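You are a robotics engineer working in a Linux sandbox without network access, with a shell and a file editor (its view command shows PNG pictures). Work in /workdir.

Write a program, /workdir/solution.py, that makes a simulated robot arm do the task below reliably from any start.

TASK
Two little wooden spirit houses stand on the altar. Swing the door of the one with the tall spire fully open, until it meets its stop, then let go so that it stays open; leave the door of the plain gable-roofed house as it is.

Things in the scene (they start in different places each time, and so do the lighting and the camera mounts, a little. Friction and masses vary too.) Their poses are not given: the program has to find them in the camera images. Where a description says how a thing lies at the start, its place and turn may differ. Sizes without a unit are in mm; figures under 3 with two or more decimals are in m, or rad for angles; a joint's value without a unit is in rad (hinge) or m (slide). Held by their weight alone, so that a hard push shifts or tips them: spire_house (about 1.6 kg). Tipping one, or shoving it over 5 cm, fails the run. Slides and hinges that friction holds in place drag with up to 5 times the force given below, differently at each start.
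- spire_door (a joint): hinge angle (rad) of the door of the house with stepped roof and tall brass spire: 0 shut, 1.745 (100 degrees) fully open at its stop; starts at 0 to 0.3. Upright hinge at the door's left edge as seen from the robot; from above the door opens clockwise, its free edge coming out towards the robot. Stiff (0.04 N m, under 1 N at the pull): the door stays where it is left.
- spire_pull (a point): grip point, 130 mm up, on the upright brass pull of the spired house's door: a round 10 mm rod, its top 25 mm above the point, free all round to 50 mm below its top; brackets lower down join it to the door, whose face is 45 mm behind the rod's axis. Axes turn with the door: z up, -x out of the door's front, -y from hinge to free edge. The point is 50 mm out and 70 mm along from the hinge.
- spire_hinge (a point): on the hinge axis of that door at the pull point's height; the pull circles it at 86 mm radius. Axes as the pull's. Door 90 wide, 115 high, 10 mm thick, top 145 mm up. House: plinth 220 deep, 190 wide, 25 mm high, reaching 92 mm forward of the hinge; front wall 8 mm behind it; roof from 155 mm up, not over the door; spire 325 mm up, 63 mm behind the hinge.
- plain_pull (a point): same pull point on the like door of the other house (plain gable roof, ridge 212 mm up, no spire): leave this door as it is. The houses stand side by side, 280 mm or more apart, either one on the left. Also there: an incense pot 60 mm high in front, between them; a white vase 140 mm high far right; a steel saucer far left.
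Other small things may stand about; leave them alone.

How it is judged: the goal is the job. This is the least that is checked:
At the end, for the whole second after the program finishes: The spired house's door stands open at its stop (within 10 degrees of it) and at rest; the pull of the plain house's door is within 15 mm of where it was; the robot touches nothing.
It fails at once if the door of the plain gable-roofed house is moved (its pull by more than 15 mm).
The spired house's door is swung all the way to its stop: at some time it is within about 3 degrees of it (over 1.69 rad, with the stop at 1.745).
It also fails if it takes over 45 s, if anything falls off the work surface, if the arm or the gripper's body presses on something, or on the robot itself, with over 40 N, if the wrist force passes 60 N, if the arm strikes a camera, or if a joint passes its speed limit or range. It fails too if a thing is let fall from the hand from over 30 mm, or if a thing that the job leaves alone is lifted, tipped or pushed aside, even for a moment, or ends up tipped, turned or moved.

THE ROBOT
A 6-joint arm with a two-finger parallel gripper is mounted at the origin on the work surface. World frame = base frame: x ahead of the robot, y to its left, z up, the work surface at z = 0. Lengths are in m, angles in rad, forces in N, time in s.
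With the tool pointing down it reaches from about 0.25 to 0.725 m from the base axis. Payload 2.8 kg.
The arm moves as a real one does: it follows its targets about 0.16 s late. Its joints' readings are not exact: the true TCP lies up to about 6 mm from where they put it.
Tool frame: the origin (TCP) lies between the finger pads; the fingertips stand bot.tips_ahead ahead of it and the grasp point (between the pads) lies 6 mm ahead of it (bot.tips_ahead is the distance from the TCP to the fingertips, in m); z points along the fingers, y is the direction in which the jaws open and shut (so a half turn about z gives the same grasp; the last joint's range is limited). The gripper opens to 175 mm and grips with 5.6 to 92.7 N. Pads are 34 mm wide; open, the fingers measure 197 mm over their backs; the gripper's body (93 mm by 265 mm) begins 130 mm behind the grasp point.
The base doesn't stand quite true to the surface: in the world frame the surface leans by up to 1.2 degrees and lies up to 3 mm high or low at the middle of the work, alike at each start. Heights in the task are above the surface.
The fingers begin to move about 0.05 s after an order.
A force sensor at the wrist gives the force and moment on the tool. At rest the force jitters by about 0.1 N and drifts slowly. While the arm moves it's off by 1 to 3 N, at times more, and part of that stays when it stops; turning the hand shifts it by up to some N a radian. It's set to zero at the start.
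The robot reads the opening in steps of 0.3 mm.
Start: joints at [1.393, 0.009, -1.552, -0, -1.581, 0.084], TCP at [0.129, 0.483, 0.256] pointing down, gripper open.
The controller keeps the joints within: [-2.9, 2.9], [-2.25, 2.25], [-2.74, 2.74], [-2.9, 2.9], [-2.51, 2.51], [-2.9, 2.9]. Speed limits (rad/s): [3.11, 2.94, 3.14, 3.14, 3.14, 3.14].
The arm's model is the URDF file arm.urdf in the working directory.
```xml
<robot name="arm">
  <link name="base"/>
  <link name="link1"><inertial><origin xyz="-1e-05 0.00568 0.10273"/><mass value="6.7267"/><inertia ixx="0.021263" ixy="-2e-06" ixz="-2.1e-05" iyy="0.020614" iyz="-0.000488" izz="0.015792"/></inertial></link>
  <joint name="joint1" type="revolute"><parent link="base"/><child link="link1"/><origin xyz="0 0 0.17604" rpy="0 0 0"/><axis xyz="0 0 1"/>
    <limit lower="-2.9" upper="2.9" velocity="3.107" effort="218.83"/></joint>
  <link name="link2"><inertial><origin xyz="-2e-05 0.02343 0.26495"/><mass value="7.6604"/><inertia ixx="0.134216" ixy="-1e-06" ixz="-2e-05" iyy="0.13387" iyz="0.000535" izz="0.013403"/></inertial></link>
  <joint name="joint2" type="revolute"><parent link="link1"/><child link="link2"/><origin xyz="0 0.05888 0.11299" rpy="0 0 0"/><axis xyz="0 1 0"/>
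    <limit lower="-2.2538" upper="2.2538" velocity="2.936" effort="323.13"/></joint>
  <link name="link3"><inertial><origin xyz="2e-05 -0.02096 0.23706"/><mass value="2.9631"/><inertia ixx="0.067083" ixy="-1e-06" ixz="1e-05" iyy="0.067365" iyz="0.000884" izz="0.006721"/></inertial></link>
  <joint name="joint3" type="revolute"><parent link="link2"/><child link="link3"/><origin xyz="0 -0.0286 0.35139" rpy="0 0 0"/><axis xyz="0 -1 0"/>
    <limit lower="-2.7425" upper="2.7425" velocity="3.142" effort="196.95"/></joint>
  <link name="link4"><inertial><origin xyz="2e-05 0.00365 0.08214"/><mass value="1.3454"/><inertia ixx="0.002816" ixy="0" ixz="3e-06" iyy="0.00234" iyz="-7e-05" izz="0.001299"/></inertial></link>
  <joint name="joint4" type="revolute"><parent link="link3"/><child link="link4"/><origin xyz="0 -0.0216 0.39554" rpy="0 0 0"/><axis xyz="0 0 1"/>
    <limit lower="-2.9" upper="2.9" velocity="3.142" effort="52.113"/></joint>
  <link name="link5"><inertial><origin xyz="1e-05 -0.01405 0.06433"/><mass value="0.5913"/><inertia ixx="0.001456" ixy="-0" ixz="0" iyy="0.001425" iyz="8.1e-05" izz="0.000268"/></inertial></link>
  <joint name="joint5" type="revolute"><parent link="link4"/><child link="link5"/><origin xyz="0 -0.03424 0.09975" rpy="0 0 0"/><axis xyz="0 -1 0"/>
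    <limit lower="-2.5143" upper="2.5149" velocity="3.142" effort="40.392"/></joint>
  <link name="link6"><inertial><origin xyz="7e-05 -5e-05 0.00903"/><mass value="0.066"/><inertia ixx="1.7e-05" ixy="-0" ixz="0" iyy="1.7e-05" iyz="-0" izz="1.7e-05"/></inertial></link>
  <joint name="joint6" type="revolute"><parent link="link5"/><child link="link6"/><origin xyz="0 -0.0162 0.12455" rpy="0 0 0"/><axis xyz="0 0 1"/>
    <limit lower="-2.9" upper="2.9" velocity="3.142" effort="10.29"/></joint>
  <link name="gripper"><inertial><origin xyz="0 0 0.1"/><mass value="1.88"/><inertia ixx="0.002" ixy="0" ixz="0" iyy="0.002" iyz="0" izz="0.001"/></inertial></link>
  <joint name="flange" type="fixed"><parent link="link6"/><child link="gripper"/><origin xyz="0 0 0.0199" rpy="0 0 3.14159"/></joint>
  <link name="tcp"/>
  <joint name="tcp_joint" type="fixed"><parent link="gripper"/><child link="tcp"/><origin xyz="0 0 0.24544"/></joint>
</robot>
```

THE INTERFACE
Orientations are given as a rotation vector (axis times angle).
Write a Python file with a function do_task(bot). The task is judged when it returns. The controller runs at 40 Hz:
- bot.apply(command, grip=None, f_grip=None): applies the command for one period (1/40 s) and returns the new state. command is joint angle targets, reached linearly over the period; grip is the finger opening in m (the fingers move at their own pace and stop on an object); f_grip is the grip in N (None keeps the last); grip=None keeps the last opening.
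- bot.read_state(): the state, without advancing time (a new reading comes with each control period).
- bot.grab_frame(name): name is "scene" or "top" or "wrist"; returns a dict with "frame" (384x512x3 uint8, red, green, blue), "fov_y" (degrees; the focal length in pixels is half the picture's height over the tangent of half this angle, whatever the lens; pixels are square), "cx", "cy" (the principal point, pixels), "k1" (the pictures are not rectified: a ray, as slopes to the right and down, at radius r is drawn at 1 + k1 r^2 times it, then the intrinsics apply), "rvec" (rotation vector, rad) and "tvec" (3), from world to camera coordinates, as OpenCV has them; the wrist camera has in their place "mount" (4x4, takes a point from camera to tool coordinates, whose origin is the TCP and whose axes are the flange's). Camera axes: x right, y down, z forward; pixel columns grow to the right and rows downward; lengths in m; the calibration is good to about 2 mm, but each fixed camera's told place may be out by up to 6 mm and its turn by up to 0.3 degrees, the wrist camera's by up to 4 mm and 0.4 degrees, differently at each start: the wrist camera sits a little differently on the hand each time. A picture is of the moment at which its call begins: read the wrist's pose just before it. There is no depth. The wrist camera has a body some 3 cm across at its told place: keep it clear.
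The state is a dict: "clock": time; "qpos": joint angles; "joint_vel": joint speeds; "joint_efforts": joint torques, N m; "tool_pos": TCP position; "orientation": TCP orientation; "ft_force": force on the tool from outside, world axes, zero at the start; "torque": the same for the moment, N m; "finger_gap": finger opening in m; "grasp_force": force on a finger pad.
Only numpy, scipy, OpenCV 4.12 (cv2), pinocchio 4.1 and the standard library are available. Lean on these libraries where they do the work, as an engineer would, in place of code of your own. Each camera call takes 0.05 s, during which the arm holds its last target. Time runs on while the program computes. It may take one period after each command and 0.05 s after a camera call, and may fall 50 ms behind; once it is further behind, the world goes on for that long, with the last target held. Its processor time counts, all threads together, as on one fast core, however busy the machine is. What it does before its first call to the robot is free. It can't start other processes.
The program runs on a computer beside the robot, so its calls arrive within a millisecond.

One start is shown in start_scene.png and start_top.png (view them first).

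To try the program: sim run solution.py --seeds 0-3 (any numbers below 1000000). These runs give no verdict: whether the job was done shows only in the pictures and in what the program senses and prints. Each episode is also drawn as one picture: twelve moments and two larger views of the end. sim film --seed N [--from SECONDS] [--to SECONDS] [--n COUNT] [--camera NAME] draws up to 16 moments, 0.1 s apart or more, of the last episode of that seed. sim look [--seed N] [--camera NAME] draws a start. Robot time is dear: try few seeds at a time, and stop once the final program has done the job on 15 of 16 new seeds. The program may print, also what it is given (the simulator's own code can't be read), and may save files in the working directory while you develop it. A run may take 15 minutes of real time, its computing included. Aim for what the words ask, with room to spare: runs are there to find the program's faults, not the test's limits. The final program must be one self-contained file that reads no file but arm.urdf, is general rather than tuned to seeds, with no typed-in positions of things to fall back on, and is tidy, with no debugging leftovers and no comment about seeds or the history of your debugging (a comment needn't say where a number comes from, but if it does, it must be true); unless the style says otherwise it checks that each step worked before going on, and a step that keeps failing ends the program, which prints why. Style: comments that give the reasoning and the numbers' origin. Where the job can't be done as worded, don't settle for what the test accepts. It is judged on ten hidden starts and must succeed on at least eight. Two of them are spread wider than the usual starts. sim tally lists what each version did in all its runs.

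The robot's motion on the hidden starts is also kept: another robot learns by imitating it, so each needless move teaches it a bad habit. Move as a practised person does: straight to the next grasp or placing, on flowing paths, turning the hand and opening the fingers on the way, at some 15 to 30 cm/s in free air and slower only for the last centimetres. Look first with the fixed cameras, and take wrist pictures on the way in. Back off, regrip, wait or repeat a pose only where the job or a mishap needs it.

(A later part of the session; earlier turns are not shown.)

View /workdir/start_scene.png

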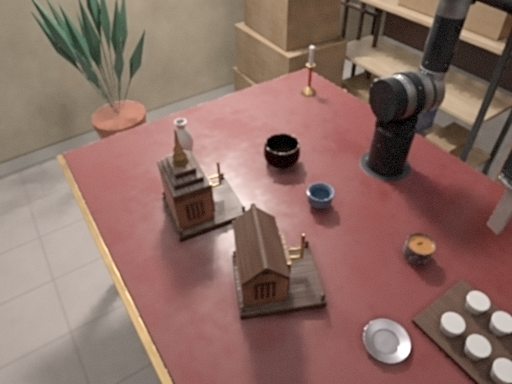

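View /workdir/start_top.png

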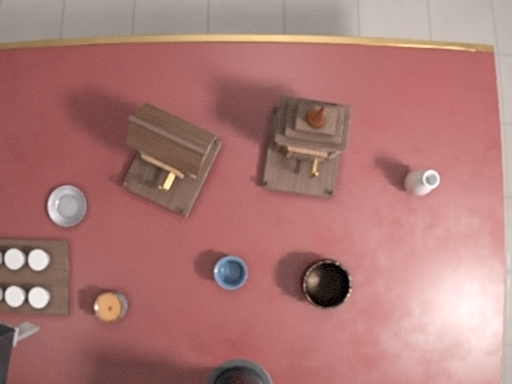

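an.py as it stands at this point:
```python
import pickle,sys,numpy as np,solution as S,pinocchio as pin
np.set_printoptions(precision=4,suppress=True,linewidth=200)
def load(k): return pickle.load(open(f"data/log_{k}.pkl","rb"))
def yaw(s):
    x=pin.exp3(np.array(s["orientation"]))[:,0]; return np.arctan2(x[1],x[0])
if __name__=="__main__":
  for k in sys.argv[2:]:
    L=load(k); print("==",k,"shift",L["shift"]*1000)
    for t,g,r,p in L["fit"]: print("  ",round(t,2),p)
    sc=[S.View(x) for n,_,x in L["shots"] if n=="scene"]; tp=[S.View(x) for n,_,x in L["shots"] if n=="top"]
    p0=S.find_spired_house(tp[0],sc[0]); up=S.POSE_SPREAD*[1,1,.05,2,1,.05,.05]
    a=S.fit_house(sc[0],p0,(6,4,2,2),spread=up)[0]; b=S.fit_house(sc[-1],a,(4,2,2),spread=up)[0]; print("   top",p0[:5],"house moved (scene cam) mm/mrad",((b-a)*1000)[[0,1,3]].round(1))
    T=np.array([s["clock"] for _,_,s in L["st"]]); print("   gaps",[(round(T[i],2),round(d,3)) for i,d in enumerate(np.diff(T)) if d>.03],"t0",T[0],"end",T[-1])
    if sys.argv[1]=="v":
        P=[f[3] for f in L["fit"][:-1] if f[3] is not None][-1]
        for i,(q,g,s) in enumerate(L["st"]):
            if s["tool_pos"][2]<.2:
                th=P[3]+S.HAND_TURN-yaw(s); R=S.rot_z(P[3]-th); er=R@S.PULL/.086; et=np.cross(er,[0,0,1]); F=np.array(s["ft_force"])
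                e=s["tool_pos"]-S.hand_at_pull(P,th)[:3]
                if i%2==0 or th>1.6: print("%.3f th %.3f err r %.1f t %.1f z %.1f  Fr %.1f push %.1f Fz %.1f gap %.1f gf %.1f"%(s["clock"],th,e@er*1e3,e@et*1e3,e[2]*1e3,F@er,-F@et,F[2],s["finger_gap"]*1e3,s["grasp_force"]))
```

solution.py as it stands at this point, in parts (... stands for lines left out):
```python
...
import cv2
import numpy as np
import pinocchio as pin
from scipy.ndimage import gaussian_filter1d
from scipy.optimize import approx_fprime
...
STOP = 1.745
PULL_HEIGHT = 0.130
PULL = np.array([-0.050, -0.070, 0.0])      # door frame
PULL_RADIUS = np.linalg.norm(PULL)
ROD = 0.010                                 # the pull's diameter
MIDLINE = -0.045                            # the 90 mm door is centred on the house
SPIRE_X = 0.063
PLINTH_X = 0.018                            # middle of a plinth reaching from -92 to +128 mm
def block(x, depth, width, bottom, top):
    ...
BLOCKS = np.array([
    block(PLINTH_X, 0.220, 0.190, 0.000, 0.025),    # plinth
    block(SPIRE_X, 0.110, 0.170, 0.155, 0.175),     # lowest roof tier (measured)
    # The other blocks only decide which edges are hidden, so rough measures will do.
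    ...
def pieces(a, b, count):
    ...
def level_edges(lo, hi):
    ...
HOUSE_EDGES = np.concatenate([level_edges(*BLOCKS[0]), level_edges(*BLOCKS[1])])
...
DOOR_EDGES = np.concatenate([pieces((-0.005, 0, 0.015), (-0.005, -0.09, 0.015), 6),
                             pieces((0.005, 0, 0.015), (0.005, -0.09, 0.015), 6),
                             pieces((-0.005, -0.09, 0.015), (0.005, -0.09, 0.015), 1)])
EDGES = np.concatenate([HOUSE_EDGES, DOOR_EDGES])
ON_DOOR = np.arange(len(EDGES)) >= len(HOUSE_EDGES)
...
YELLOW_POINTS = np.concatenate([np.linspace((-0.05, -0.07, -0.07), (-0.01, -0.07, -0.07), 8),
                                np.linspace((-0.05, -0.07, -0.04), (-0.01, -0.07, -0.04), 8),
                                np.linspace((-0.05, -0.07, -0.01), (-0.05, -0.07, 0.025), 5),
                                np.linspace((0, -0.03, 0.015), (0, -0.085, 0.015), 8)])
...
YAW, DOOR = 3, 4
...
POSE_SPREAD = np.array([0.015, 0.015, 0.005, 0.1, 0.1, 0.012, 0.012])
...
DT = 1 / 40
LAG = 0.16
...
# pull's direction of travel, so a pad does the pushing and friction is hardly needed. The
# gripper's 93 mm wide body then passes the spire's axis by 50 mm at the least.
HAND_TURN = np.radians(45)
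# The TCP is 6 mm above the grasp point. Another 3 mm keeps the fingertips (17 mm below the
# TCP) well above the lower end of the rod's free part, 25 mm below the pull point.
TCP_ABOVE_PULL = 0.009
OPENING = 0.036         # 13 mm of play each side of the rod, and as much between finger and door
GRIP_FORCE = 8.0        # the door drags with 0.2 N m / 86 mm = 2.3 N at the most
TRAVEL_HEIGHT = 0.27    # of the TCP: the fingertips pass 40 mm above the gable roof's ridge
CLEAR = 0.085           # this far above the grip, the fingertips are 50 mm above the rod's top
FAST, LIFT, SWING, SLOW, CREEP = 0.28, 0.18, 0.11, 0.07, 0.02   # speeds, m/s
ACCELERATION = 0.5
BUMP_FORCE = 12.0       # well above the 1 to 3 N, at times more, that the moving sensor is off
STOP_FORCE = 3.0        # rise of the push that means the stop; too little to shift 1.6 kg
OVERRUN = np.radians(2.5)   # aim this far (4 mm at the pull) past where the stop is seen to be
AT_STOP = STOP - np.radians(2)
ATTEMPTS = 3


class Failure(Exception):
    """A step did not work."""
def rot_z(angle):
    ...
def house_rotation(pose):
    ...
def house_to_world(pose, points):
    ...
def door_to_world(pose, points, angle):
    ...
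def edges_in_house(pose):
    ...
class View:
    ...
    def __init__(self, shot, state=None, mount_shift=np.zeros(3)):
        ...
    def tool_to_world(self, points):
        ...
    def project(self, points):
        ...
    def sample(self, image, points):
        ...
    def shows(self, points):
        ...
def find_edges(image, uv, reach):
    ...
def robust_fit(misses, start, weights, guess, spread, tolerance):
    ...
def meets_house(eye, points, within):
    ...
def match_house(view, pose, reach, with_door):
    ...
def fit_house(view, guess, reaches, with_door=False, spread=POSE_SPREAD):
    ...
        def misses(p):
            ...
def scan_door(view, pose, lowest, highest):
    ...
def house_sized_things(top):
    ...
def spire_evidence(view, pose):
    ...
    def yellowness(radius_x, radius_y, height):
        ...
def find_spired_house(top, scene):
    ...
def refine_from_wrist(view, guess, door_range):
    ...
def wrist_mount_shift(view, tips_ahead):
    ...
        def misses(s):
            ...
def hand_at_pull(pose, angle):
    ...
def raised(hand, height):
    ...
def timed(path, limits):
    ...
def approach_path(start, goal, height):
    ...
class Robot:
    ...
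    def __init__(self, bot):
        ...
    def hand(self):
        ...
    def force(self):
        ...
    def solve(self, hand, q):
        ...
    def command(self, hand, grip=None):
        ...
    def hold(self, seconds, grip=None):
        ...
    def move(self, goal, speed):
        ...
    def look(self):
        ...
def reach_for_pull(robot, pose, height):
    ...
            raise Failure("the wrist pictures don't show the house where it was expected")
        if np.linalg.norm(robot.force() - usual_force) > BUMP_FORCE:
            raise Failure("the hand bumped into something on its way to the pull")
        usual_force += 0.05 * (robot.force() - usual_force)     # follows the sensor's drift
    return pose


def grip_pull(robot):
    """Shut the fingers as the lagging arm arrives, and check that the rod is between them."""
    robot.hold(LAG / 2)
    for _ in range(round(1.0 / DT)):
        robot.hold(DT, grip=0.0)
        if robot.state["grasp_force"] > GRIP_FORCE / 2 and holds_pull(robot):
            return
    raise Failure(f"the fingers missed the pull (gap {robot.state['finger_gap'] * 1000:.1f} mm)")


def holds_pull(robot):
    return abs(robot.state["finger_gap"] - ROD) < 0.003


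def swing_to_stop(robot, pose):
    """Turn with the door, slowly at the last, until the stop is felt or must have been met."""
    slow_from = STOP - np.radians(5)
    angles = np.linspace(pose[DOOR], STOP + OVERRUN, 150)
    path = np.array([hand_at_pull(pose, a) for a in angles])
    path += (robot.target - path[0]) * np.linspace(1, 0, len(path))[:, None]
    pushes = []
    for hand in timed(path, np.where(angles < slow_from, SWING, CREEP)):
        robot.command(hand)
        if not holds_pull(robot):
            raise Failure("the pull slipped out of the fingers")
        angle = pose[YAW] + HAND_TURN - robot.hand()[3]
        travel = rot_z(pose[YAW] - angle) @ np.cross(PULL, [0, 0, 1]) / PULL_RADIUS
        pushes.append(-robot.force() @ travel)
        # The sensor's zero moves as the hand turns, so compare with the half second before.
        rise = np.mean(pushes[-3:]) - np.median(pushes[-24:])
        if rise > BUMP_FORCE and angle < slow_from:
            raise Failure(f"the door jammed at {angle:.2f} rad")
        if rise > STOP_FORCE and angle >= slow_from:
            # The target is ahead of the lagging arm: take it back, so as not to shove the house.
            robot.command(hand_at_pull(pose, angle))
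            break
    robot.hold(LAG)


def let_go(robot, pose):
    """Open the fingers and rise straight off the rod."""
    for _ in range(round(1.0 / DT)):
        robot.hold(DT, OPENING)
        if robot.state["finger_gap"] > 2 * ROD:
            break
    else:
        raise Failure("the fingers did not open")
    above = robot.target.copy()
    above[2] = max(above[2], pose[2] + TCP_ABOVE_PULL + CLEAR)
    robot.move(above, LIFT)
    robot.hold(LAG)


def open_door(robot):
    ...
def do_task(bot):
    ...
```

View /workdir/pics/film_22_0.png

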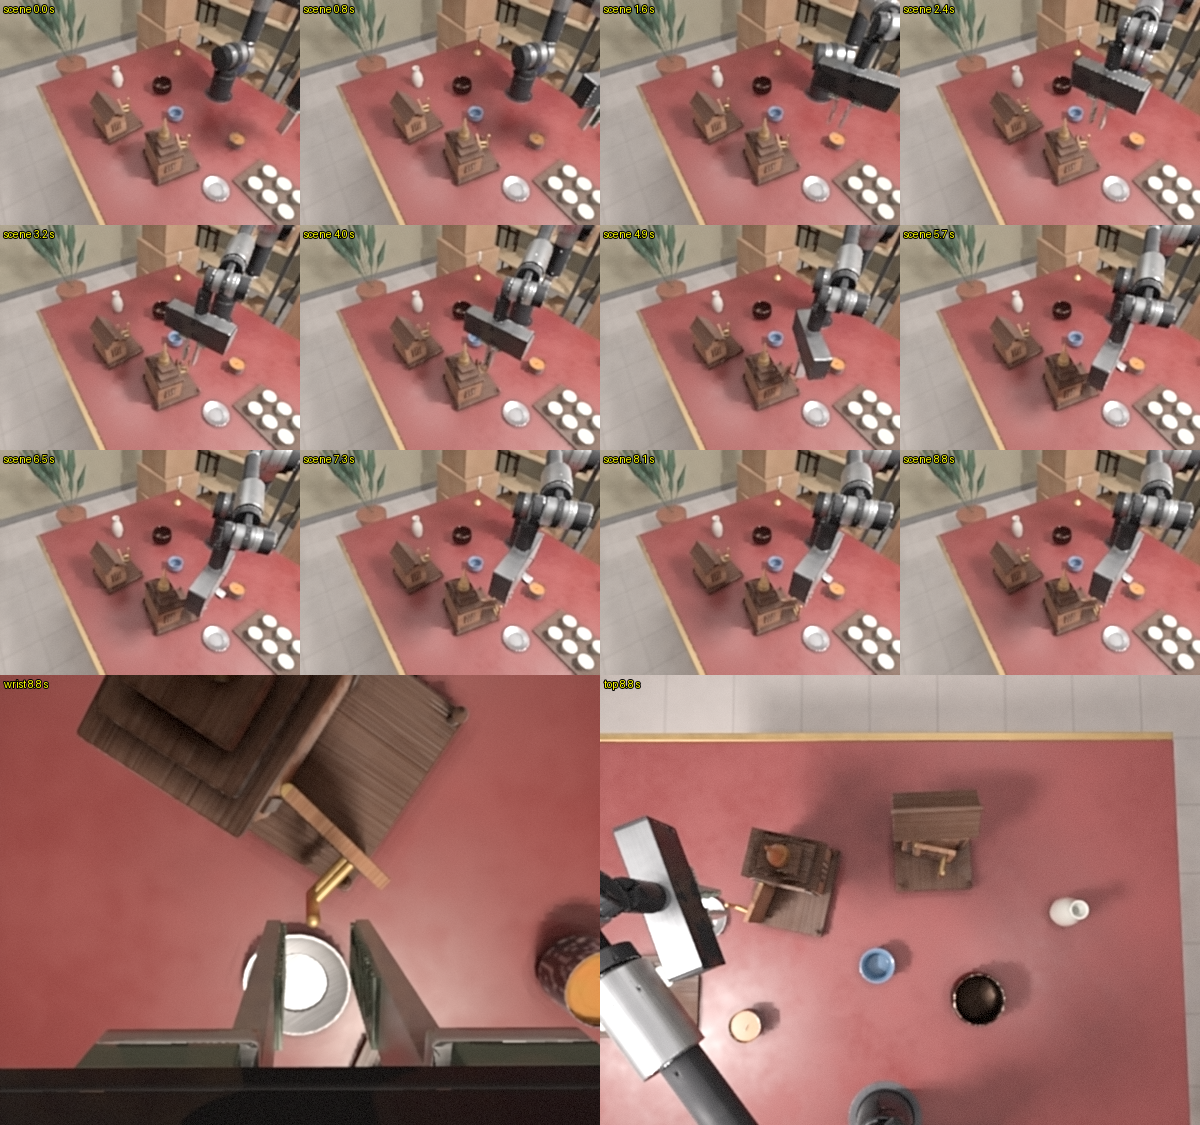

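```bash
cd /workdir; python3 - <<'E'
s=open("solution.py").read()
a=s.index("def grip_pull("); b=s.index("def let_go(")
s=s[:a]+'''def grip_pull(robot):
    """Shut the fingers as the lagging arm arrives, and check that the rod is between them."""
    robot.hold(LAG / 2)
    for _ in range(round(1.0 / DT)):
        robot.hold(DT, grip=0.0)
        gap = robot.state["finger_gap"]
        if robot.state["grasp_force"] > GRIP_FORCE / 2 and abs(gap - ROD) < 0.003:
            return
    raise Failure(f"the fingers missed the pull (gap {gap * 1000:.1f} mm)")


def swing_to_stop(robot, pose):
    """Turn with the door, slowly at the last, until the stop is felt or must have been met."""
    angles = np.linspace(pose[DOOR], STOP + np.radians(10), 150)
    path = np.array([hand_at_pull(pose, a) for a in angles])
    pushes = []
    for hand in timed(path, np.where(angles < STOP - np.radians(4), SWING, CREEP)):
        robot.command(hand, LOOSE_GRIP)
        # Joint friction holds the hand back by up to 3 mm, so go by where it reports to be.
        radial = (robot.state["tool_pos"] - pose[:3]) @ rot_z(pose[YAW])
        angle = np.arctan2(np.cross(radial, PULL)[2], radial @ PULL)
        travel = rot_z(pose[YAW] - angle) @ np.cross(PULL, [0, 0, 1]) / PULL_RADIUS
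        pushes.append(-robot.force() @ travel)
        # The sensor's zero moves as the hand turns, so compare with the moments just before.
        rise = np.mean(pushes[-2:]) - np.median(pushes[-16:])
        if rise > BUMP_FORCE:
            raise Failure(f"the door jammed at {angle:.2f} rad")
        if angle > STOP + OVERRUN or (angle > AT_STOP and rise > STOP_FORCE):
            break
    # The target is ahead of the lagging arm: take that lead back, so as not to shove the house.
    robot.command(robot.target + np.r_[-travel * CREEP * LAG, CREEP * LAG / PULL_RADIUS])
    robot.hold(LAG / 2)


'''+s[b:]
s=s.replace("GRIP_FORCE = 8.0 ","""# A pinch would tie the stiff arm to the house: under 1 mm of height error then presses on it
# with 12 N. So the swing uses a grip just loose enough for the rod to slide between the pads.
LOOSE_GRIP = ROD + 0.001
GRIP_FORCE = 10.0""")
s=s.replace("OVERRUN = np.radians(2.5)   # aim this far (4 mm at the pull)","OVERRUN = np.radians(3)     # go at most this far (4.5 mm at the pull)")
open("solution.py","w").write(s)
s=open("an.py").read()
s=s.replace('th=P[3]+S.HAND_TURN-yaw(s);','rad=(s["tool_pos"]-P[:3])@S.rot_z(P[3]); th=np.arctan2(np.cross(rad,S.PULL)[2],rad@S.PULL);').replace('s["tool_pos"][2]<.2:','s["tool_pos"][2]<P[2]+.0105 and s["finger_gap"]<.03:').replace("i%2==0 or th>1.6","i%6==0 or th>1.68")
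s=s.replace('a=S.fit_house(sc[0],p0,(6,4,2,2),spread=up)[0]; b=S.fit_house(sc[-1],a,(4,2,2),spread=up)[0]','a=S.fit_house(tp[0],p0,(3,2,2),spread=up)[0]; b=S.fit_house(tp[-1],a,(3,2,2),spread=up)[0]').replace("scene cam","top cam")
open("an.py","w").write(s)
E
cat solution.py tail.py > dev.py; sim run dev.py --seeds 0-3 | tee out; python3 an.py v $(grep -oP 'log \K\d+' out)
```

```text
seed 0: ran (12.57 s)
  peaks (forces smoothed over 0.04 s; joint_speed as a share of its limit): {'wrist_N': 3.37, 'joint_speed': 0.42}
  printed:
    The door stands at only 1.686 rad.
    Done: the door is seen at 1.736 rad; its stop is at 1.745 rad.
    log 32497
seed 1: ran (10.62 s)
  peaks (forces smoothed over 0.04 s; joint_speed as a share of its limit): {'wrist_N': 2.87, 'joint_speed': 0.43}
  printed:
    Done: the door is seen at 1.744 rad; its stop is at 1.745 rad.
    log 10783
seed 2: ran (9.07 s)
  peaks (forces smoothed over 0.04 s; joint_speed as a share of its limit): {'wrist_N': 3.18, 'joint_speed': 0.41}
  printed:
    Done: the door is seen at 1.755 rad; its stop is at 1.745 rad.
    log 45373
seed 3: ran (10.15 s)
  peaks (forces smoothed over 0.04 s; joint_speed as a share of its limit): {'wrist_N': 3.29, 'joint_speed': 0.43}
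  printed:
    Giving up: the wrist camera can't make out the house to check its door.
    log 21458
seed 0 drawn, picture: /workdir/pics/film_26_0.png
seed 1 drawn, picture: /workdir/pics/film_26_1.png
seed 2 drawn, picture: /workdir/pics/film_26_2.png
seed 3 drawn, picture: /workdir/pics/film_26_3.png
4 run
== 32497 shift [ 1.396  -0.0771  1.8821]
   2.0 [ 0.5591  0.2675  0.1278 -0.2031  0.2382  0.0053  0.0072]
   2.48 [ 0.5599  0.2672  0.1272 -0.1997  0.2656  0.0109  0.0191]
   7.38 [ 0.5663  0.269   0.1293 -0.2397  1.6859  0.0088  0.0145]
   7.47 [ 0.5659  0.2693  0.1293 -0.2432  1.6799  0.0082  0.0099]
   11.12 [ 0.5685  0.2708  0.1289 -0.2726  1.7356  0.0081  0.0077]
   top [ 0.567   0.2745  0.13   -0.211   0.29  ] house moved (top cam) mm/mrad [  7.5   3.7 -72.3]
   gaps [(np.float64(2.0), np.float64(0.075)), (np.float64(2.48), np.float64(0.075)), (np.float64(7.38), np.float64(0.075)), (np.float64(7.48), np.float64(0.075))] t0 0.175 end 11.125
3.875 th 0.234 err r 6.1 t 0.0 z -1.2  Fr -2.3 push 4.9 Fz 0.7 gap 9.7 gf 10.0
4.025 th 0.233 err r 6.3 t 0.0 z -1.3  Fr -2.6 push 5.4 Fz 0.0 gap 10.8 gf 0.0
4.175 th 0.251 err r 6.3 t 0.0 z -1.4  Fr -2.8 push 9.2 Fz 0.2 gap 11.1 gf 0.7
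4.325 th 0.361 err r 6.9 t 0.0 z -2.5  Fr -2.4 push 8.6 Fz 1.4 gap 11.1 gf 0.8
4.475 th 0.517 err r 6.2 t 0.0 z -3.0  Fr -2.7 push 8.2 Fz 0.2 gap 11.1 gf 1.1
4.625 th 0.683 err r 4.9 t 0.0 z -2.9  Fr -4.9 push 10.5 Fz 0.8 gap 11.1 gf 1.1
4.775 th 0.847 err r 4.2 t 0.0 z -2.9  Fr -3.7 push 11.2 Fz 1.6 gap 11.1 gf 1.1
4.925 th 1.013 err r 3.2 t 0.0 z -2.9  Fr -5.9 push 9.4 Fz 2.3 gap 11.1 gf 1.1
5.075 th 1.181 err r 2.1 t 0.0 z -2.9  Fr -6.9 push 10.6 Fz -0.1 gap 11.1 gf 1.1
5.225 th 1.351 err r 1.0 t 0.0 z -3.0  Fr -9.8 push 9.5 Fz 1.5 gap 11.1 gf 1.1
5.375 th 1.493 err r 0.2 t -0.0 z -3.5  Fr -8.8 push 7.8 Fz 1.6 gap 11.1 gf 1.0
5.525 th 1.559 err r -0.1 t -0.0 z -3.8  Fr -9.0 push 8.5 Fz 1.7 gap 11.1 gf 1.1
5.675 th 1.594 err r 0.0 t -0.0 z -3.2  Fr -11.8 push 7.7 Fz -1.0 gap 11.1 gf 0.7
5.825 th 1.633 err r 0.8 t -0.0 z -2.1  Fr -12.3 push 8.0 Fz -0.9 gap 11.1 gf 0.7
5.975 th 1.666 err r 1.2 t -0.0 z -1.7  Fr -12.7 push 7.6 Fz -0.4 gap 11.1 gf 0.6
6.050 th 1.682 err r 1.3 t -0.0 z -1.6  Fr -12.2 push 7.6 Fz -0.7 gap 11.1 gf 0.6
6.075 th 1.687 err r 1.3 t -0.0 z -1.6  Fr -11.9 push 7.2 Fz -0.7 gap 11.1 gf 0.6
6.100 th 1.692 err r 1.4 t -0.0 z -1.6  Fr -12.0 push 6.5 Fz -0.3 gap 11.1 gf 0.6
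6.125 th 1.695 err r 1.4 t -0.0 z -1.7  Fr -12.0 push 6.2 Fz 0.1 gap 11.1 gf 0.6
6.150 th 1.695 err r 1.4 t -0.0 z -1.7  Fr -11.8 push 7.5 Fz -0.2 gap 11.1 gf 0.4
6.175 th 1.695 err r 1.4 t -0.0 z -1.7  Fr -12.2 push 7.5 Fz 0.9 gap 11.1 gf 0.6
6.200 th 1.695 err r 1.4 t -0.0 z -1.7  Fr -12.2 push 7.0 Fz 0.4 gap 11.1 gf 0.5
6.225 th 1.695 err r 1.5 t -0.0 z -1.8  Fr -12.0 push 6.2 Fz 0.3 gap 12.8 gf 0.0
6.250 th 1.693 err r 1.5 t -0.0 z -1.9  Fr -11.7 push 5.9 Fz -0.1 gap 16.5 gf 0.0
6.275 th 1.691 err r 1.5 t -0.0 z -2.0  Fr -11.5 push 6.0 Fz -0.1 gap 21.2 gf 0.0
6.300 th 1.688 err r 1.6 t -0.0 z -2.1  Fr -11.7 push 6.4 Fz -0.3 gap 26.5 gf 0.0
8.900 th 1.681 err r 0.0 t -0.0 z 0.4  Fr -11.6 push 5.6 Fz -0.3 gap 25.9 gf 0.0
8.925 th 1.681 err r -0.0 t -0.0 z 0.4  Fr -11.8 push 5.6 Fz 0.2 gap 20.5 gf 0.0
8.950 th 1.682 err r -0.1 t -0.0 z 0.4  Fr -11.6 push 5.8 Fz -0.0 gap 14.4 gf 0.0
8.975 th 1.682 err r -0.1 t -0.0 z 0.4  Fr -13.1 push 4.4 Fz 0.6 gap 9.7 gf 15.9
9.000 th 1.682 err r -0.1 t -0.0 z 0.3  Fr -11.8 push 5.5 Fz 0.8 gap 9.7 gf 10.0
9.025 th 1.682 err r -0.1 t -0.0 z 0.3  Fr -11.8 push 5.4 Fz 1.1 gap 9.7 gf 10.0
9.050 th 1.682 err r -0.1 t -0.0 z 0.3  Fr -11.9 push 5.6 Fz 0.4 gap 10.1 gf 0.3
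9.075 th 1.682 err r -0.1 t -0.0 z 0.3  Fr -11.8 push 5.8 Fz 0.0 gap 10.4 gf 0.0
9.100 th 1.682 err r -0.1 t -0.0 z 0.3  Fr -11.7 push 5.8 Fz 0.0 gap 10.8 gf 0.0
9.125 th 1.682 err r -0.1 t -0.0 z 0.3  Fr -11.7 push 5.6 Fz 0.5 gap 10.8 gf 0.0
9.150 th 1.682 err r -0.1 t -0.0 z 0.2  Fr -11.9 push 5.5 Fz 0.4 gap 10.8 gf 0.0
9.175 th 1.681 err r -0.1 t -0.0 z 0.0  Fr -11.8 push 5.6 Fz 0.5 gap 11.1 gf 0.0
9.200 th 1.680 err r -0.1 t -0.0 z -0.2  Fr -12.2 push 5.8 Fz 0.3 gap 11.1 gf 0.0
9.225 th 1.679 err r -0.1 t -0.0 z -0.6  Fr -11.7 push 6.4 Fz -0.4 gap 11.1 gf 0.0
9.275 th 1.682 err r -0.1 t -0.0 z -1.3  Fr -11.7 push 6.0 Fz 0.1 gap 11.1 gf 0.0
9.300 th 1.686 err r -0.1 t -0.0 z -1.4  Fr -11.9 push 6.2 Fz -0.7 gap 11.1 gf 0.0
9.325 th 1.692 err r -0.1 t -0.0 z -1.5  Fr -12.2 push 7.7 Fz 0.1 gap 11.1 gf 0.8
9.350 th 1.699 err r -0.1 t -0.0 z -1.4  Fr -12.0 push 7.2 Fz -0.2 gap 11.1 gf 0.8
9.375 th 1.707 err r -0.1 t -0.0 z -1.4  Fr -11.6 push 7.1 Fz -1.0 gap 11.1 gf 0.8
9.400 th 1.715 err r -0.1 t -0.0 z -1.3  Fr -11.2 push 7.7 Fz -1.0 gap 11.1 gf 0.8
9.425 th 1.723 err r -0.1 t -0.0 z -1.3  Fr -11.7 push 6.8 Fz -0.8 gap 11.1 gf 0.8
9.450 th 1.731 err r -0.1 t -0.0 z -1.2  Fr -11.9 push 6.4 Fz -1.0 gap 11.1 gf 0.7
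9.475 th 1.737 err r -0.1 t -0.0 z -1.1  Fr -12.5 push 6.7 Fz -1.2 gap 11.1 gf 0.7
9.500 th 1.742 err r -0.1 t -0.0 z -1.0  Fr -11.8 push 6.9 Fz -1.5 gap 11.1 gf 0.7
9.525 th 1.747 err r -0.1 t -0.0 z -0.9  Fr -11.9 push 6.6 Fz -1.9 gap 11.1 gf 0.7
9.550 th 1.752 err r -0.1 t -0.0 z -0.8  Fr -12.2 push 6.6 Fz -1.9 gap 11.1 gf 0.7
9.575 th 1.757 err r -0.1 t -0.0 z -0.7  Fr -12.3 push 6.5 Fz -1.6 gap 11.1 gf 0.7
9.600 th 1.763 err r -0.1 t -0.0 z -0.6  Fr -13.0 push 6.3 Fz -0.5 gap 11.1 gf 0.7
9.625 th 1.768 err r -0.1 t -0.0 z -0.6  Fr -12.7 push 5.8 Fz -1.1 gap 11.1 gf 0.7
9.650 th 1.773 err r -0.1 t -0.0 z -0.5  Fr -13.2 push 6.6 Fz -1.3 gap 11.1 gf 0.7
9.675 th 1.778 err r -0.1 t -0.0 z -0.4  Fr -13.1 push 6.6 Fz -0.8 gap 11.1 gf 0.7
9.700 th 1.784 err r -0.1 t -0.0 z -0.4  Fr -12.3 push 6.4 Fz -1.7 gap 11.1 gf 0.7
9.725 th 1.789 err r -0.1 t -0.0 z -0.3  Fr -12.3 push 6.8 Fz -2.2 gap 11.1 gf 0.7
9.750 th 1.794 err r -0.1 t -0.0 z -0.3  Fr -12.7 push 6.8 Fz -1.5 gap 11.1 gf 0.7
9.775 th 1.799 err r -0.1 t -0.0 z -0.2  Fr -12.3 push 6.5 Fz -1.6 gap 11.1 gf 0.7
9.800 th 1.804 err r -0.1 t -0.0 z -0.2  Fr -12.3 push 6.4 Fz -1.4 gap 11.1 gf 0.7
9.825 th 1.809 err r -0.1 t -0.0 z -0.2  Fr -12.6 push 5.5 Fz -1.3 gap 11.1 gf 0.7
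9.850 th 1.812 err r -0.1 t -0.0 z -0.2  Fr -12.2 push 4.9 Fz -0.3 gap 11.1 gf 0.7
9.875 th 1.812 err r -0.1 t -0.0 z -0.3  Fr -12.1 push 6.6 Fz -0.7 gap 11.1 gf 0.5
9.900 th 1.812 err r -0.1 t -0.0 z -0.3  Fr -11.8 push 6.5 Fz -0.2 gap 11.1 gf 0.7
9.925 th 1.812 err r -0.1 t -0.0 z -0.3  Fr -11.9 push 5.8 Fz -0.3 gap 11.1 gf 0.6
9.950 th 1.812 err r -0.1 t -0.0 z -0.3  Fr -12.4 push 4.6 Fz 0.4 gap 12.8 gf 0.0
9.975 th 1.810 err r -0.2 t -0.0 z -0.4  Fr -11.9 push 5.0 Fz -0.0 gap 16.5 gf 0.0
10.000 th 1.808 err r -0.2 t -0.0 z -0.5  Fr -12.2 push 4.6 Fz -0.1 gap 21.2 gf 0.0
10.025 th 1.806 err r -0.2 t -0.0 z -0.5  Fr -11.8 push 4.9 Fz -0.8 gap 26.5 gf 0.0
== 10783 shift [0.7822 3.5019 1.6723]
   3.52 [ 0.6073 -0.2207  0.1227 -0.0379 -0.0038  0.0008  0.0091]
   4.03 [ 0.6075 -0.2212  0.123  -0.0294  0.0112  0.0095  0.0196]
   9.18 [ 0.6091 -0.219   0.123  -0.0572  1.7442  0.0107  0.0158]
   top [ 0.6061 -0.2069  0.13   -0.0286  0.    ] house moved (top cam) mm/mrad [  2.9   2.7 -32.7]
   gaps [(np.float64(3.52), np.float64(0.075)), (np.float64(4.03), np.float64(0.075))] t0 0.175 end 9.175
5.375 th 0.009 err r -0.1 t 0.0 z 0.3  Fr 2.0 push -1.5 Fz -0.1 gap 14.4 gf 0.0
5.525 th 0.010 err r -0.0 t 0.0 z 0.2  Fr 1.9 push -1.1 Fz 0.6 gap 10.8 gf 0.0
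5.675 th 0.031 err r 0.5 t 0.0 z -2.0  Fr 1.3 push 0.3 Fz 0.4 gap 11.1 gf 0.4
5.825 th 0.129 err r 2.3 t 0.0 z -3.2  Fr 2.5 push -0.7 Fz -0.5 gap 11.1 gf 0.4
5.975 th 0.284 err r 2.4 t 0.0 z -2.7  Fr 5.5 push -1.1 Fz -1.7 gap 11.1 gf 0.5
6.125 th 0.452 err r 2.2 t 0.0 z -2.4  Fr 4.1 push -1.1 Fz -1.4 gap 11.1 gf 0.6
6.275 th 0.621 err r 2.1 t 0.0 z -2.3  Fr 5.9 push -0.4 Fz -0.5 gap 11.1 gf 0.6
6.425 th 0.791 err r 1.9 t 0.0 z -2.3  Fr 5.7 push -0.8 Fz -0.4 gap 11.1 gf 0.7
6.575 th 0.961 err r 1.7 t 0.0 z -2.3  Fr 9.7 push 0.1 Fz 0.3 gap 11.1 gf 0.8
6.725 th 1.131 err r 1.5 t 0.0 z -2.2  Fr 9.9 push 3.0 Fz 0.8 gap 11.1 gf 0.9
6.875 th 1.301 err r 1.1 t 0.0 z -2.2  Fr 8.0 push 1.6 Fz 0.5 gap 11.1 gf 0.7
7.025 th 1.469 err r 1.0 t -0.0 z -1.7  Fr 9.8 push 2.5 Fz -0.4 gap 11.1 gf 0.7
7.175 th 1.600 err r 0.3 t -0.0 z -1.7  Fr 10.6 push 2.4 Fz 0.1 gap 11.1 gf 0.7
7.325 th 1.659 err r -0.0 t -0.0 z -1.8  Fr 9.6 push 3.8 Fz 0.6 gap 11.1 gf 0.6
7.425 th 1.684 err r -0.3 t -0.0 z -1.7  Fr 9.5 push 3.6 Fz -0.9 gap 11.1 gf 0.6
7.450 th 1.692 err r -0.5 t -0.0 z -1.6  Fr 9.2 push 3.2 Fz -0.2 gap 11.1 gf 0.6
7.475 th 1.700 err r -0.6 t -0.0 z -1.4  Fr 8.8 push 3.2 Fz -0.0 gap 11.1 gf 0.6
7.500 th 1.708 err r -0.6 t -0.0 z -1.2  Fr 8.5 push 3.6 Fz -0.3 gap 11.1 gf 0.5
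7.525 th 1.716 err r -0.7 t -0.0 z -1.1  Fr 8.7 push 4.1 Fz -1.2 gap 11.1 gf 0.5
7.550 th 1.724 err r -0.7 t -0.0 z -0.9  Fr 8.3 push 4.1 Fz -1.0 gap 11.1 gf 0.5
7.575 th 1.732 err r -0.7 t -0.0 z -0.8  Fr 8.5 push 3.8 Fz -1.0 gap 11.1 gf 0.5
7.600 th 1.740 err r -0.7 t -0.0 z -0.7  Fr 8.3 push 3.4 Fz -1.3 gap 11.1 gf 0.5
7.625 th 1.747 err r -0.6 t -0.0 z -0.6  Fr 8.5 push 4.0 Fz -1.2 gap 11.1 gf 0.5
7.650 th 1.754 err r -0.6 t -0.0 z -0.5  Fr 7.7 push 4.2 Fz -0.7 gap 11.1 gf 0.4
7.675 th 1.761 err r -0.6 t -0.0 z -0.4  Fr 7.1 push 3.9 Fz -1.3 gap 11.1 gf 1.1
7.700 th 1.767 err r -0.5 t -0.0 z -0.3  Fr 7.2 push 4.6 Fz -1.1 gap 11.1 gf 0.8
7.725 th 1.774 err r -0.5 t -0.0 z -0.3  Fr 7.0 push 4.5 Fz -1.0 gap 11.1 gf 0.8
7.750 th 1.780 err r -0.4 t -0.0 z -0.3  Fr 6.9 push 5.2 Fz -0.4 gap 11.1 gf 0.8
7.775 th 1.785 err r -0.4 t -0.0 z -0.3  Fr 7.2 push 4.7 Fz -0.6 gap 11.1 gf 0.8
7.800 th 1.791 err r -0.3 t -0.0 z -0.2  Fr 7.6 push 5.1 Fz -0.4 gap 11.1 gf 0.8
7.825 th 1.797 err r -0.3 t -0.0 z -0.2  Fr 8.6 push 4.5 Fz -0.3 gap 11.1 gf 0.8
7.850 th 1.803 err r -0.2 t -0.0 z -0.2  Fr 8.4 push 4.7 Fz -1.5 gap 11.1 gf 0.8
7.925 th 1.817 err r -0.1 t -0.0 z -0.2  Fr 7.6 push 4.2 Fz -0.7 gap 11.1 gf 0.8
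7.950 th 1.817 err r -0.1 t -0.0 z -0.2  Fr 7.6 push 4.5 Fz -0.6 gap 11.1 gf 0.7
7.975 th 1.817 err r -0.1 t -0.0 z -0.2  Fr 7.7 push 4.3 Fz -0.3 gap 11.1 gf 0.8
8.000 th 1.817 err r -0.1 t -0.0 z -0.2  Fr 8.0 push 4.6 Fz -0.2 gap 11.1 gf 0.7
8.025 th 1.818 err r -0.1 t -0.0 z -0.2  Fr 8.5 push 2.2 Fz 0.5 gap 12.8 gf 0.0
8.050 th 1.817 err r -0.1 t -0.0 z -0.2  Fr 8.3 push 3.0 Fz -0.3 gap 16.5 gf 0.0
8.075 th 1.817 err r -0.1 t -0.0 z -0.2  Fr 8.4 push 3.1 Fz 0.4 gap 21.2 gf 0.0
8.100 th 1.817 err r -0.1 t -0.0 z -0.2  Fr 8.4 push 3.1 Fz 0.3 gap 26.5 gf 0.0
== 45373 shift [ 2.262  -0.4751  0.2319]
   2.1 [ 0.6128  0.2627  0.1281 -0.534   0.1746  0.0015  0.0135]
   2.6 [ 0.6126  0.2631  0.1268 -0.5318  0.1871  0.0021  0.0173]
   7.62 [ 0.615   0.2638  0.1289 -0.5561  1.7553  0.0034  0.0211]
   top [ 0.6211  0.2714  0.13   -0.5362  0.21  ] house moved (top cam) mm/mrad [  2.    1.1 -29.5]
   gaps [(np.float64(2.1), np.float64(0.075)), (np.float64(2.6), np.float64(0.075))] t0 0.175 end 7.625
4.325 th 0.214 err r 0.4 t 0.0 z -1.3  Fr 1.4 push 3.4 Fz 0.7 gap 11.1 gf 0.6
4.475 th 0.350 err r -0.7 t 0.0 z -1.7  Fr 5.8 push 1.2 Fz 1.6 gap 11.1 gf 1.0
4.625 th 0.523 err r -1.2 t 0.0 z -1.7  Fr 5.2 push 4.1 Fz 2.0 gap 11.1 gf 1.0
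4.775 th 0.701 err r -1.7 t -0.0 z -1.8  Fr 3.0 push 2.5 Fz 0.1 gap 11.1 gf 0.9
4.925 th 0.879 err r -2.2 t -0.0 z -1.7  Fr 5.2 push 4.4 Fz -0.1 gap 11.1 gf 0.9
5.075 th 1.059 err r -2.5 t -0.0 z -1.7  Fr 4.0 push 3.3 Fz -0.8 gap 11.1 gf 0.9
5.225 th 1.239 err r -2.7 t -0.0 z -1.7  Fr 3.9 push 3.4 Fz -0.5 gap 11.1 gf 0.9
5.375 th 1.420 err r -2.8 t -0.0 z -1.7  Fr 4.9 push 3.9 Fz -0.2 gap 11.1 gf 0.9
5.525 th 1.581 err r -1.4 t -0.0 z -2.1  Fr 2.0 push 5.1 Fz 0.7 gap 11.1 gf 0.5
5.675 th 1.664 err r -0.0 t -0.0 z -2.7  Fr 0.6 push 3.3 Fz -0.2 gap 11.1 gf 0.5
5.750 th 1.685 err r 0.0 t -0.0 z -2.6  Fr 0.6 push 3.6 Fz -0.9 gap 11.1 gf 0.5
5.775 th 1.691 err r 0.1 t -0.0 z -2.5  Fr 1.1 push 4.0 Fz -0.6 gap 11.1 gf 0.6
5.800 th 1.696 err r 0.1 t -0.0 z -2.3  Fr 1.7 push 3.8 Fz -1.5 gap 11.1 gf 0.6
5.825 th 1.701 err r 0.1 t -0.0 z -2.1  Fr 1.8 push 4.1 Fz -1.3 gap 11.1 gf 0.6
5.850 th 1.707 err r 0.1 t -0.0 z -1.9  Fr 1.2 push 4.6 Fz -1.1 gap 11.1 gf 0.6
5.875 th 1.713 err r 0.1 t -0.0 z -1.6  Fr 0.7 push 4.1 Fz -1.0 gap 11.1 gf 0.6
5.900 th 1.720 err r 0.2 t -0.0 z -1.3  Fr 1.1 push 4.1 Fz -1.0 gap 11.1 gf 0.6
5.925 th 1.726 err r 0.2 t -0.0 z -1.1  Fr 1.1 push 4.9 Fz -0.8 gap 11.1 gf 0.6
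5.950 th 1.732 err r 0.2 t -0.0 z -0.9  Fr 1.8 push 4.4 Fz -1.6 gap 11.1 gf 0.6
5.975 th 1.738 err r 0.2 t -0.0 z -0.7  Fr 2.3 push 4.3 Fz -1.3 gap 11.1 gf 0.6
6.000 th 1.744 err r 0.2 t -0.0 z -0.5  Fr 1.6 push 4.3 Fz -1.3 gap 11.1 gf 0.6
6.025 th 1.750 err r 0.2 t -0.0 z -0.4  Fr 2.1 push 4.1 Fz -0.8 gap 11.1 gf 0.6
6.050 th 1.756 err r 0.2 t -0.0 z -0.4  Fr 2.4 push 4.9 Fz -0.5 gap 11.1 gf 0.6
6.075 th 1.761 err r 0.2 t -0.0 z -0.3  Fr 2.1 push 4.8 Fz -0.6 gap 11.1 gf 0.6
6.100 th 1.766 err r 0.2 t -0.0 z -0.3  Fr 2.1 push 4.6 Fz -2.0 gap 11.1 gf 0.7
6.125 th 1.771 err r 0.1 t -0.0 z -0.3  Fr 1.7 push 4.5 Fz -1.4 gap 11.1 gf 0.8
6.150 th 1.776 err r 0.1 t -0.0 z -0.3  Fr 2.3 push 4.6 Fz -1.7 gap 11.1 gf 0.8
6.175 th 1.781 err r 0.1 t -0.0 z -0.3  Fr 2.0 push 4.4 Fz -1.2 gap 11.1 gf 0.8
6.200 th 1.786 err r 0.1 t -0.0 z -0.3  Fr 1.8 push 4.1 Fz -1.9 gap 11.1 gf 0.8
6.225 th 1.792 err r 0.0 t -0.0 z -0.3  Fr 1.5 push 4.6 Fz -1.6 gap 11.1 gf 0.7
6.250 th 1.797 err r 0.0 t -0.0 z -0.3  Fr 0.8 push 4.7 Fz -1.5 gap 11.1 gf 0.7
6.275 th 1.803 err r 0.0 t -0.0 z -0.2  Fr 0.3 push 4.7 Fz -1.8 gap 11.1 gf 0.7
6.300 th 1.808 err r 0.0 t -0.0 z -0.2  Fr 1.0 push 3.8 Fz -1.7 gap 11.1 gf 0.8
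6.325 th 1.814 err r 0.0 t -0.0 z -0.2  Fr 1.5 push 3.9 Fz -1.4 gap 11.1 gf 0.7
6.350 th 1.817 err r 0.0 t -0.0 z -0.3  Fr 2.2 push 3.2 Fz -0.4 gap 11.1 gf 0.8
6.375 th 1.817 err r -0.0 t -0.0 z -0.3  Fr 1.7 push 4.7 Fz -0.7 gap 11.1 gf 0.6
6.400 th 1.817 err r 0.0 t -0.0 z -0.3  Fr 1.6 push 4.9 Fz -0.1 gap 11.1 gf 0.8
6.425 th 1.817 err r -0.0 t -0.0 z -0.3  Fr 2.1 push 4.0 Fz 0.2 gap 11.1 gf 0.6
6.450 th 1.816 err r -0.1 t -0.0 z -0.5  Fr 1.1 push 2.6 Fz 0.6 gap 12.8 gf 0.0
6.475 th 1.813 err r -0.2 t -0.0 z -0.6  Fr 2.1 push 2.8 Fz 0.1 gap 16.5 gf 0.0
6.500 th 1.811 err r -0.3 t -0.0 z -0.7  Fr 1.0 push 3.0 Fz -0.2 gap 21.2 gf 0.0
6.525 th 1.808 err r -0.4 t -0.0 z -0.9  Fr 1.1 push 3.0 Fz -0.5 gap 26.5 gf 0.0
== 21458 shift [-0.5982  0.4678  2.3627]
   3.1 [ 0.5737 -0.0977  0.1268 -0.2263  0.0202  0.0043  0.0153]
   3.58 [ 0.5737 -0.0984  0.125  -0.2154  0.0347  0.0126  0.0204]
   8.7 None
   top [ 0.578  -0.0983  0.13   -0.2141  0.    ] house moved (top cam) mm/mrad [ -6.7  -3.  204.3]
   gaps [(np.float64(3.1), np.float64(0.075)), (np.float64(3.58), np.float64(0.075))] t0 0.175 end 8.7
4.925 th 0.033 err r -0.1 t 0.0 z 0.3  Fr 0.3 push 0.8 Fz -0.4 gap 20.5 gf 0.0
5.075 th 0.033 err r -0.1 t 0.0 z 0.3  Fr 0.3 push 1.2 Fz -0.2 gap 10.4 gf 0.0
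5.225 th 0.041 err r 0.5 t 0.0 z -1.1  Fr 0.6 push 4.7 Fz 1.4 gap 11.1 gf 1.0
5.375 th 0.114 err r 1.5 t 0.0 z -2.2  Fr -1.4 push 4.8 Fz 0.9 gap 11.1 gf 1.0
5.525 th 0.267 err r 1.3 t 0.0 z -2.1  Fr 0.0 push 3.4 Fz -2.4 gap 11.1 gf 1.1
5.675 th 0.437 err r 1.0 t 0.0 z -2.0  Fr -0.2 push 3.9 Fz -0.8 gap 11.1 gf 1.0
5.825 th 0.609 err r 0.5 t 0.0 z -1.8  Fr -1.1 push 4.3 Fz -2.2 gap 11.1 gf 0.9
5.975 th 0.781 err r 0.1 t 0.0 z -1.8  Fr -1.0 push 2.6 Fz -1.7 gap 11.1 gf 0.8
6.125 th 0.953 err r -0.1 t 0.0 z -1.9  Fr -2.0 push 5.9 Fz -1.4 gap 11.1 gf 0.9
6.275 th 1.123 err r 0.3 t 0.0 z -1.7  Fr 0.4 push 3.0 Fz -2.1 gap 11.1 gf 0.8
6.425 th 1.298 err r -0.4 t -0.0 z -1.7  Fr -1.3 push 3.9 Fz -2.5 gap 11.1 gf 0.8
6.575 th 1.473 err r -1.2 t -0.0 z -1.7  Fr -0.3 push 4.0 Fz 0.1 gap 11.1 gf 0.9
6.725 th 1.611 err r -1.6 t -0.0 z -1.8  Fr -1.3 push 3.1 Fz 1.5 gap 11.1 gf 1.1
6.875 th 1.669 err r -1.5 t -0.0 z -1.8  Fr -1.2 push 4.9 Fz 1.3 gap 11.1 gf 1.2
6.925 th 1.681 err r -1.5 t -0.0 z -1.8  Fr -1.6 push 4.5 Fz 0.9 gap 11.1 gf 1.1
6.950 th 1.687 err r -1.4 t -0.0 z -1.7  Fr -1.4 push 4.5 Fz -0.6 gap 11.1 gf 0.9
6.975 th 1.694 err r -1.4 t -0.0 z -1.6  Fr -1.6 push 3.8 Fz -1.3 gap 11.1 gf 0.8
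7.000 th 1.700 err r -1.3 t -0.0 z -1.5  Fr -1.9 push 3.7 Fz -1.7 gap 11.1 gf 0.8
7.025 th 1.707 err r -1.2 t -0.0 z -1.4  Fr -2.6 push 3.9 Fz -1.9 gap 11.1 gf 0.8
7.050 th 1.714 err r -1.1 t -0.0 z -1.3  Fr -1.9 push 3.6 Fz -1.6 gap 11.1 gf 0.8
7.075 th 1.722 err r -1.0 t -0.0 z -1.2  Fr -2.0 push 4.1 Fz -1.4 gap 11.1 gf 0.8
7.100 th 1.729 err r -0.9 t -0.0 z -1.1  Fr -1.7 push 3.3 Fz -1.9 gap 11.1 gf 0.8
7.125 th 1.736 err r -0.8 t -0.0 z -0.9  Fr -1.9 push 3.4 Fz -2.7 gap 11.1 gf 0.8
7.150 th 1.743 err r -0.7 t -0.0 z -0.8  Fr -1.8 push 3.1 Fz -2.7 gap 11.1 gf 0.8
7.175 th 1.750 err r -0.6 t -0.0 z -0.7  Fr -1.6 push 4.4 Fz -2.0 gap 11.1 gf 0.8
7.200 th 1.757 err r -0.5 t -0.0 z -0.6  Fr -1.7 push 3.9 Fz -1.8 gap 11.1 gf 0.8
7.225 th 1.763 err r -0.4 t -0.0 z -0.5  Fr -1.8 push 3.2 Fz -2.0 gap 11.1 gf 0.8
7.250 th 1.770 err r -0.4 t -0.0 z -0.5  Fr -1.7 push 3.6 Fz -1.8 gap 11.1 gf 0.8
7.275 th 1.776 err r -0.3 t -0.0 z -0.4  Fr -1.5 push 4.0 Fz -2.1 gap 11.1 gf 0.7
7.300 th 1.782 err r -0.2 t -0.0 z -0.4  Fr -1.7 push 4.0 Fz -2.2 gap 11.1 gf 0.8
7.325 th 1.788 err r -0.2 t -0.0 z -0.3  Fr -1.9 push 4.3 Fz -1.7 gap 11.1 gf 0.8
```

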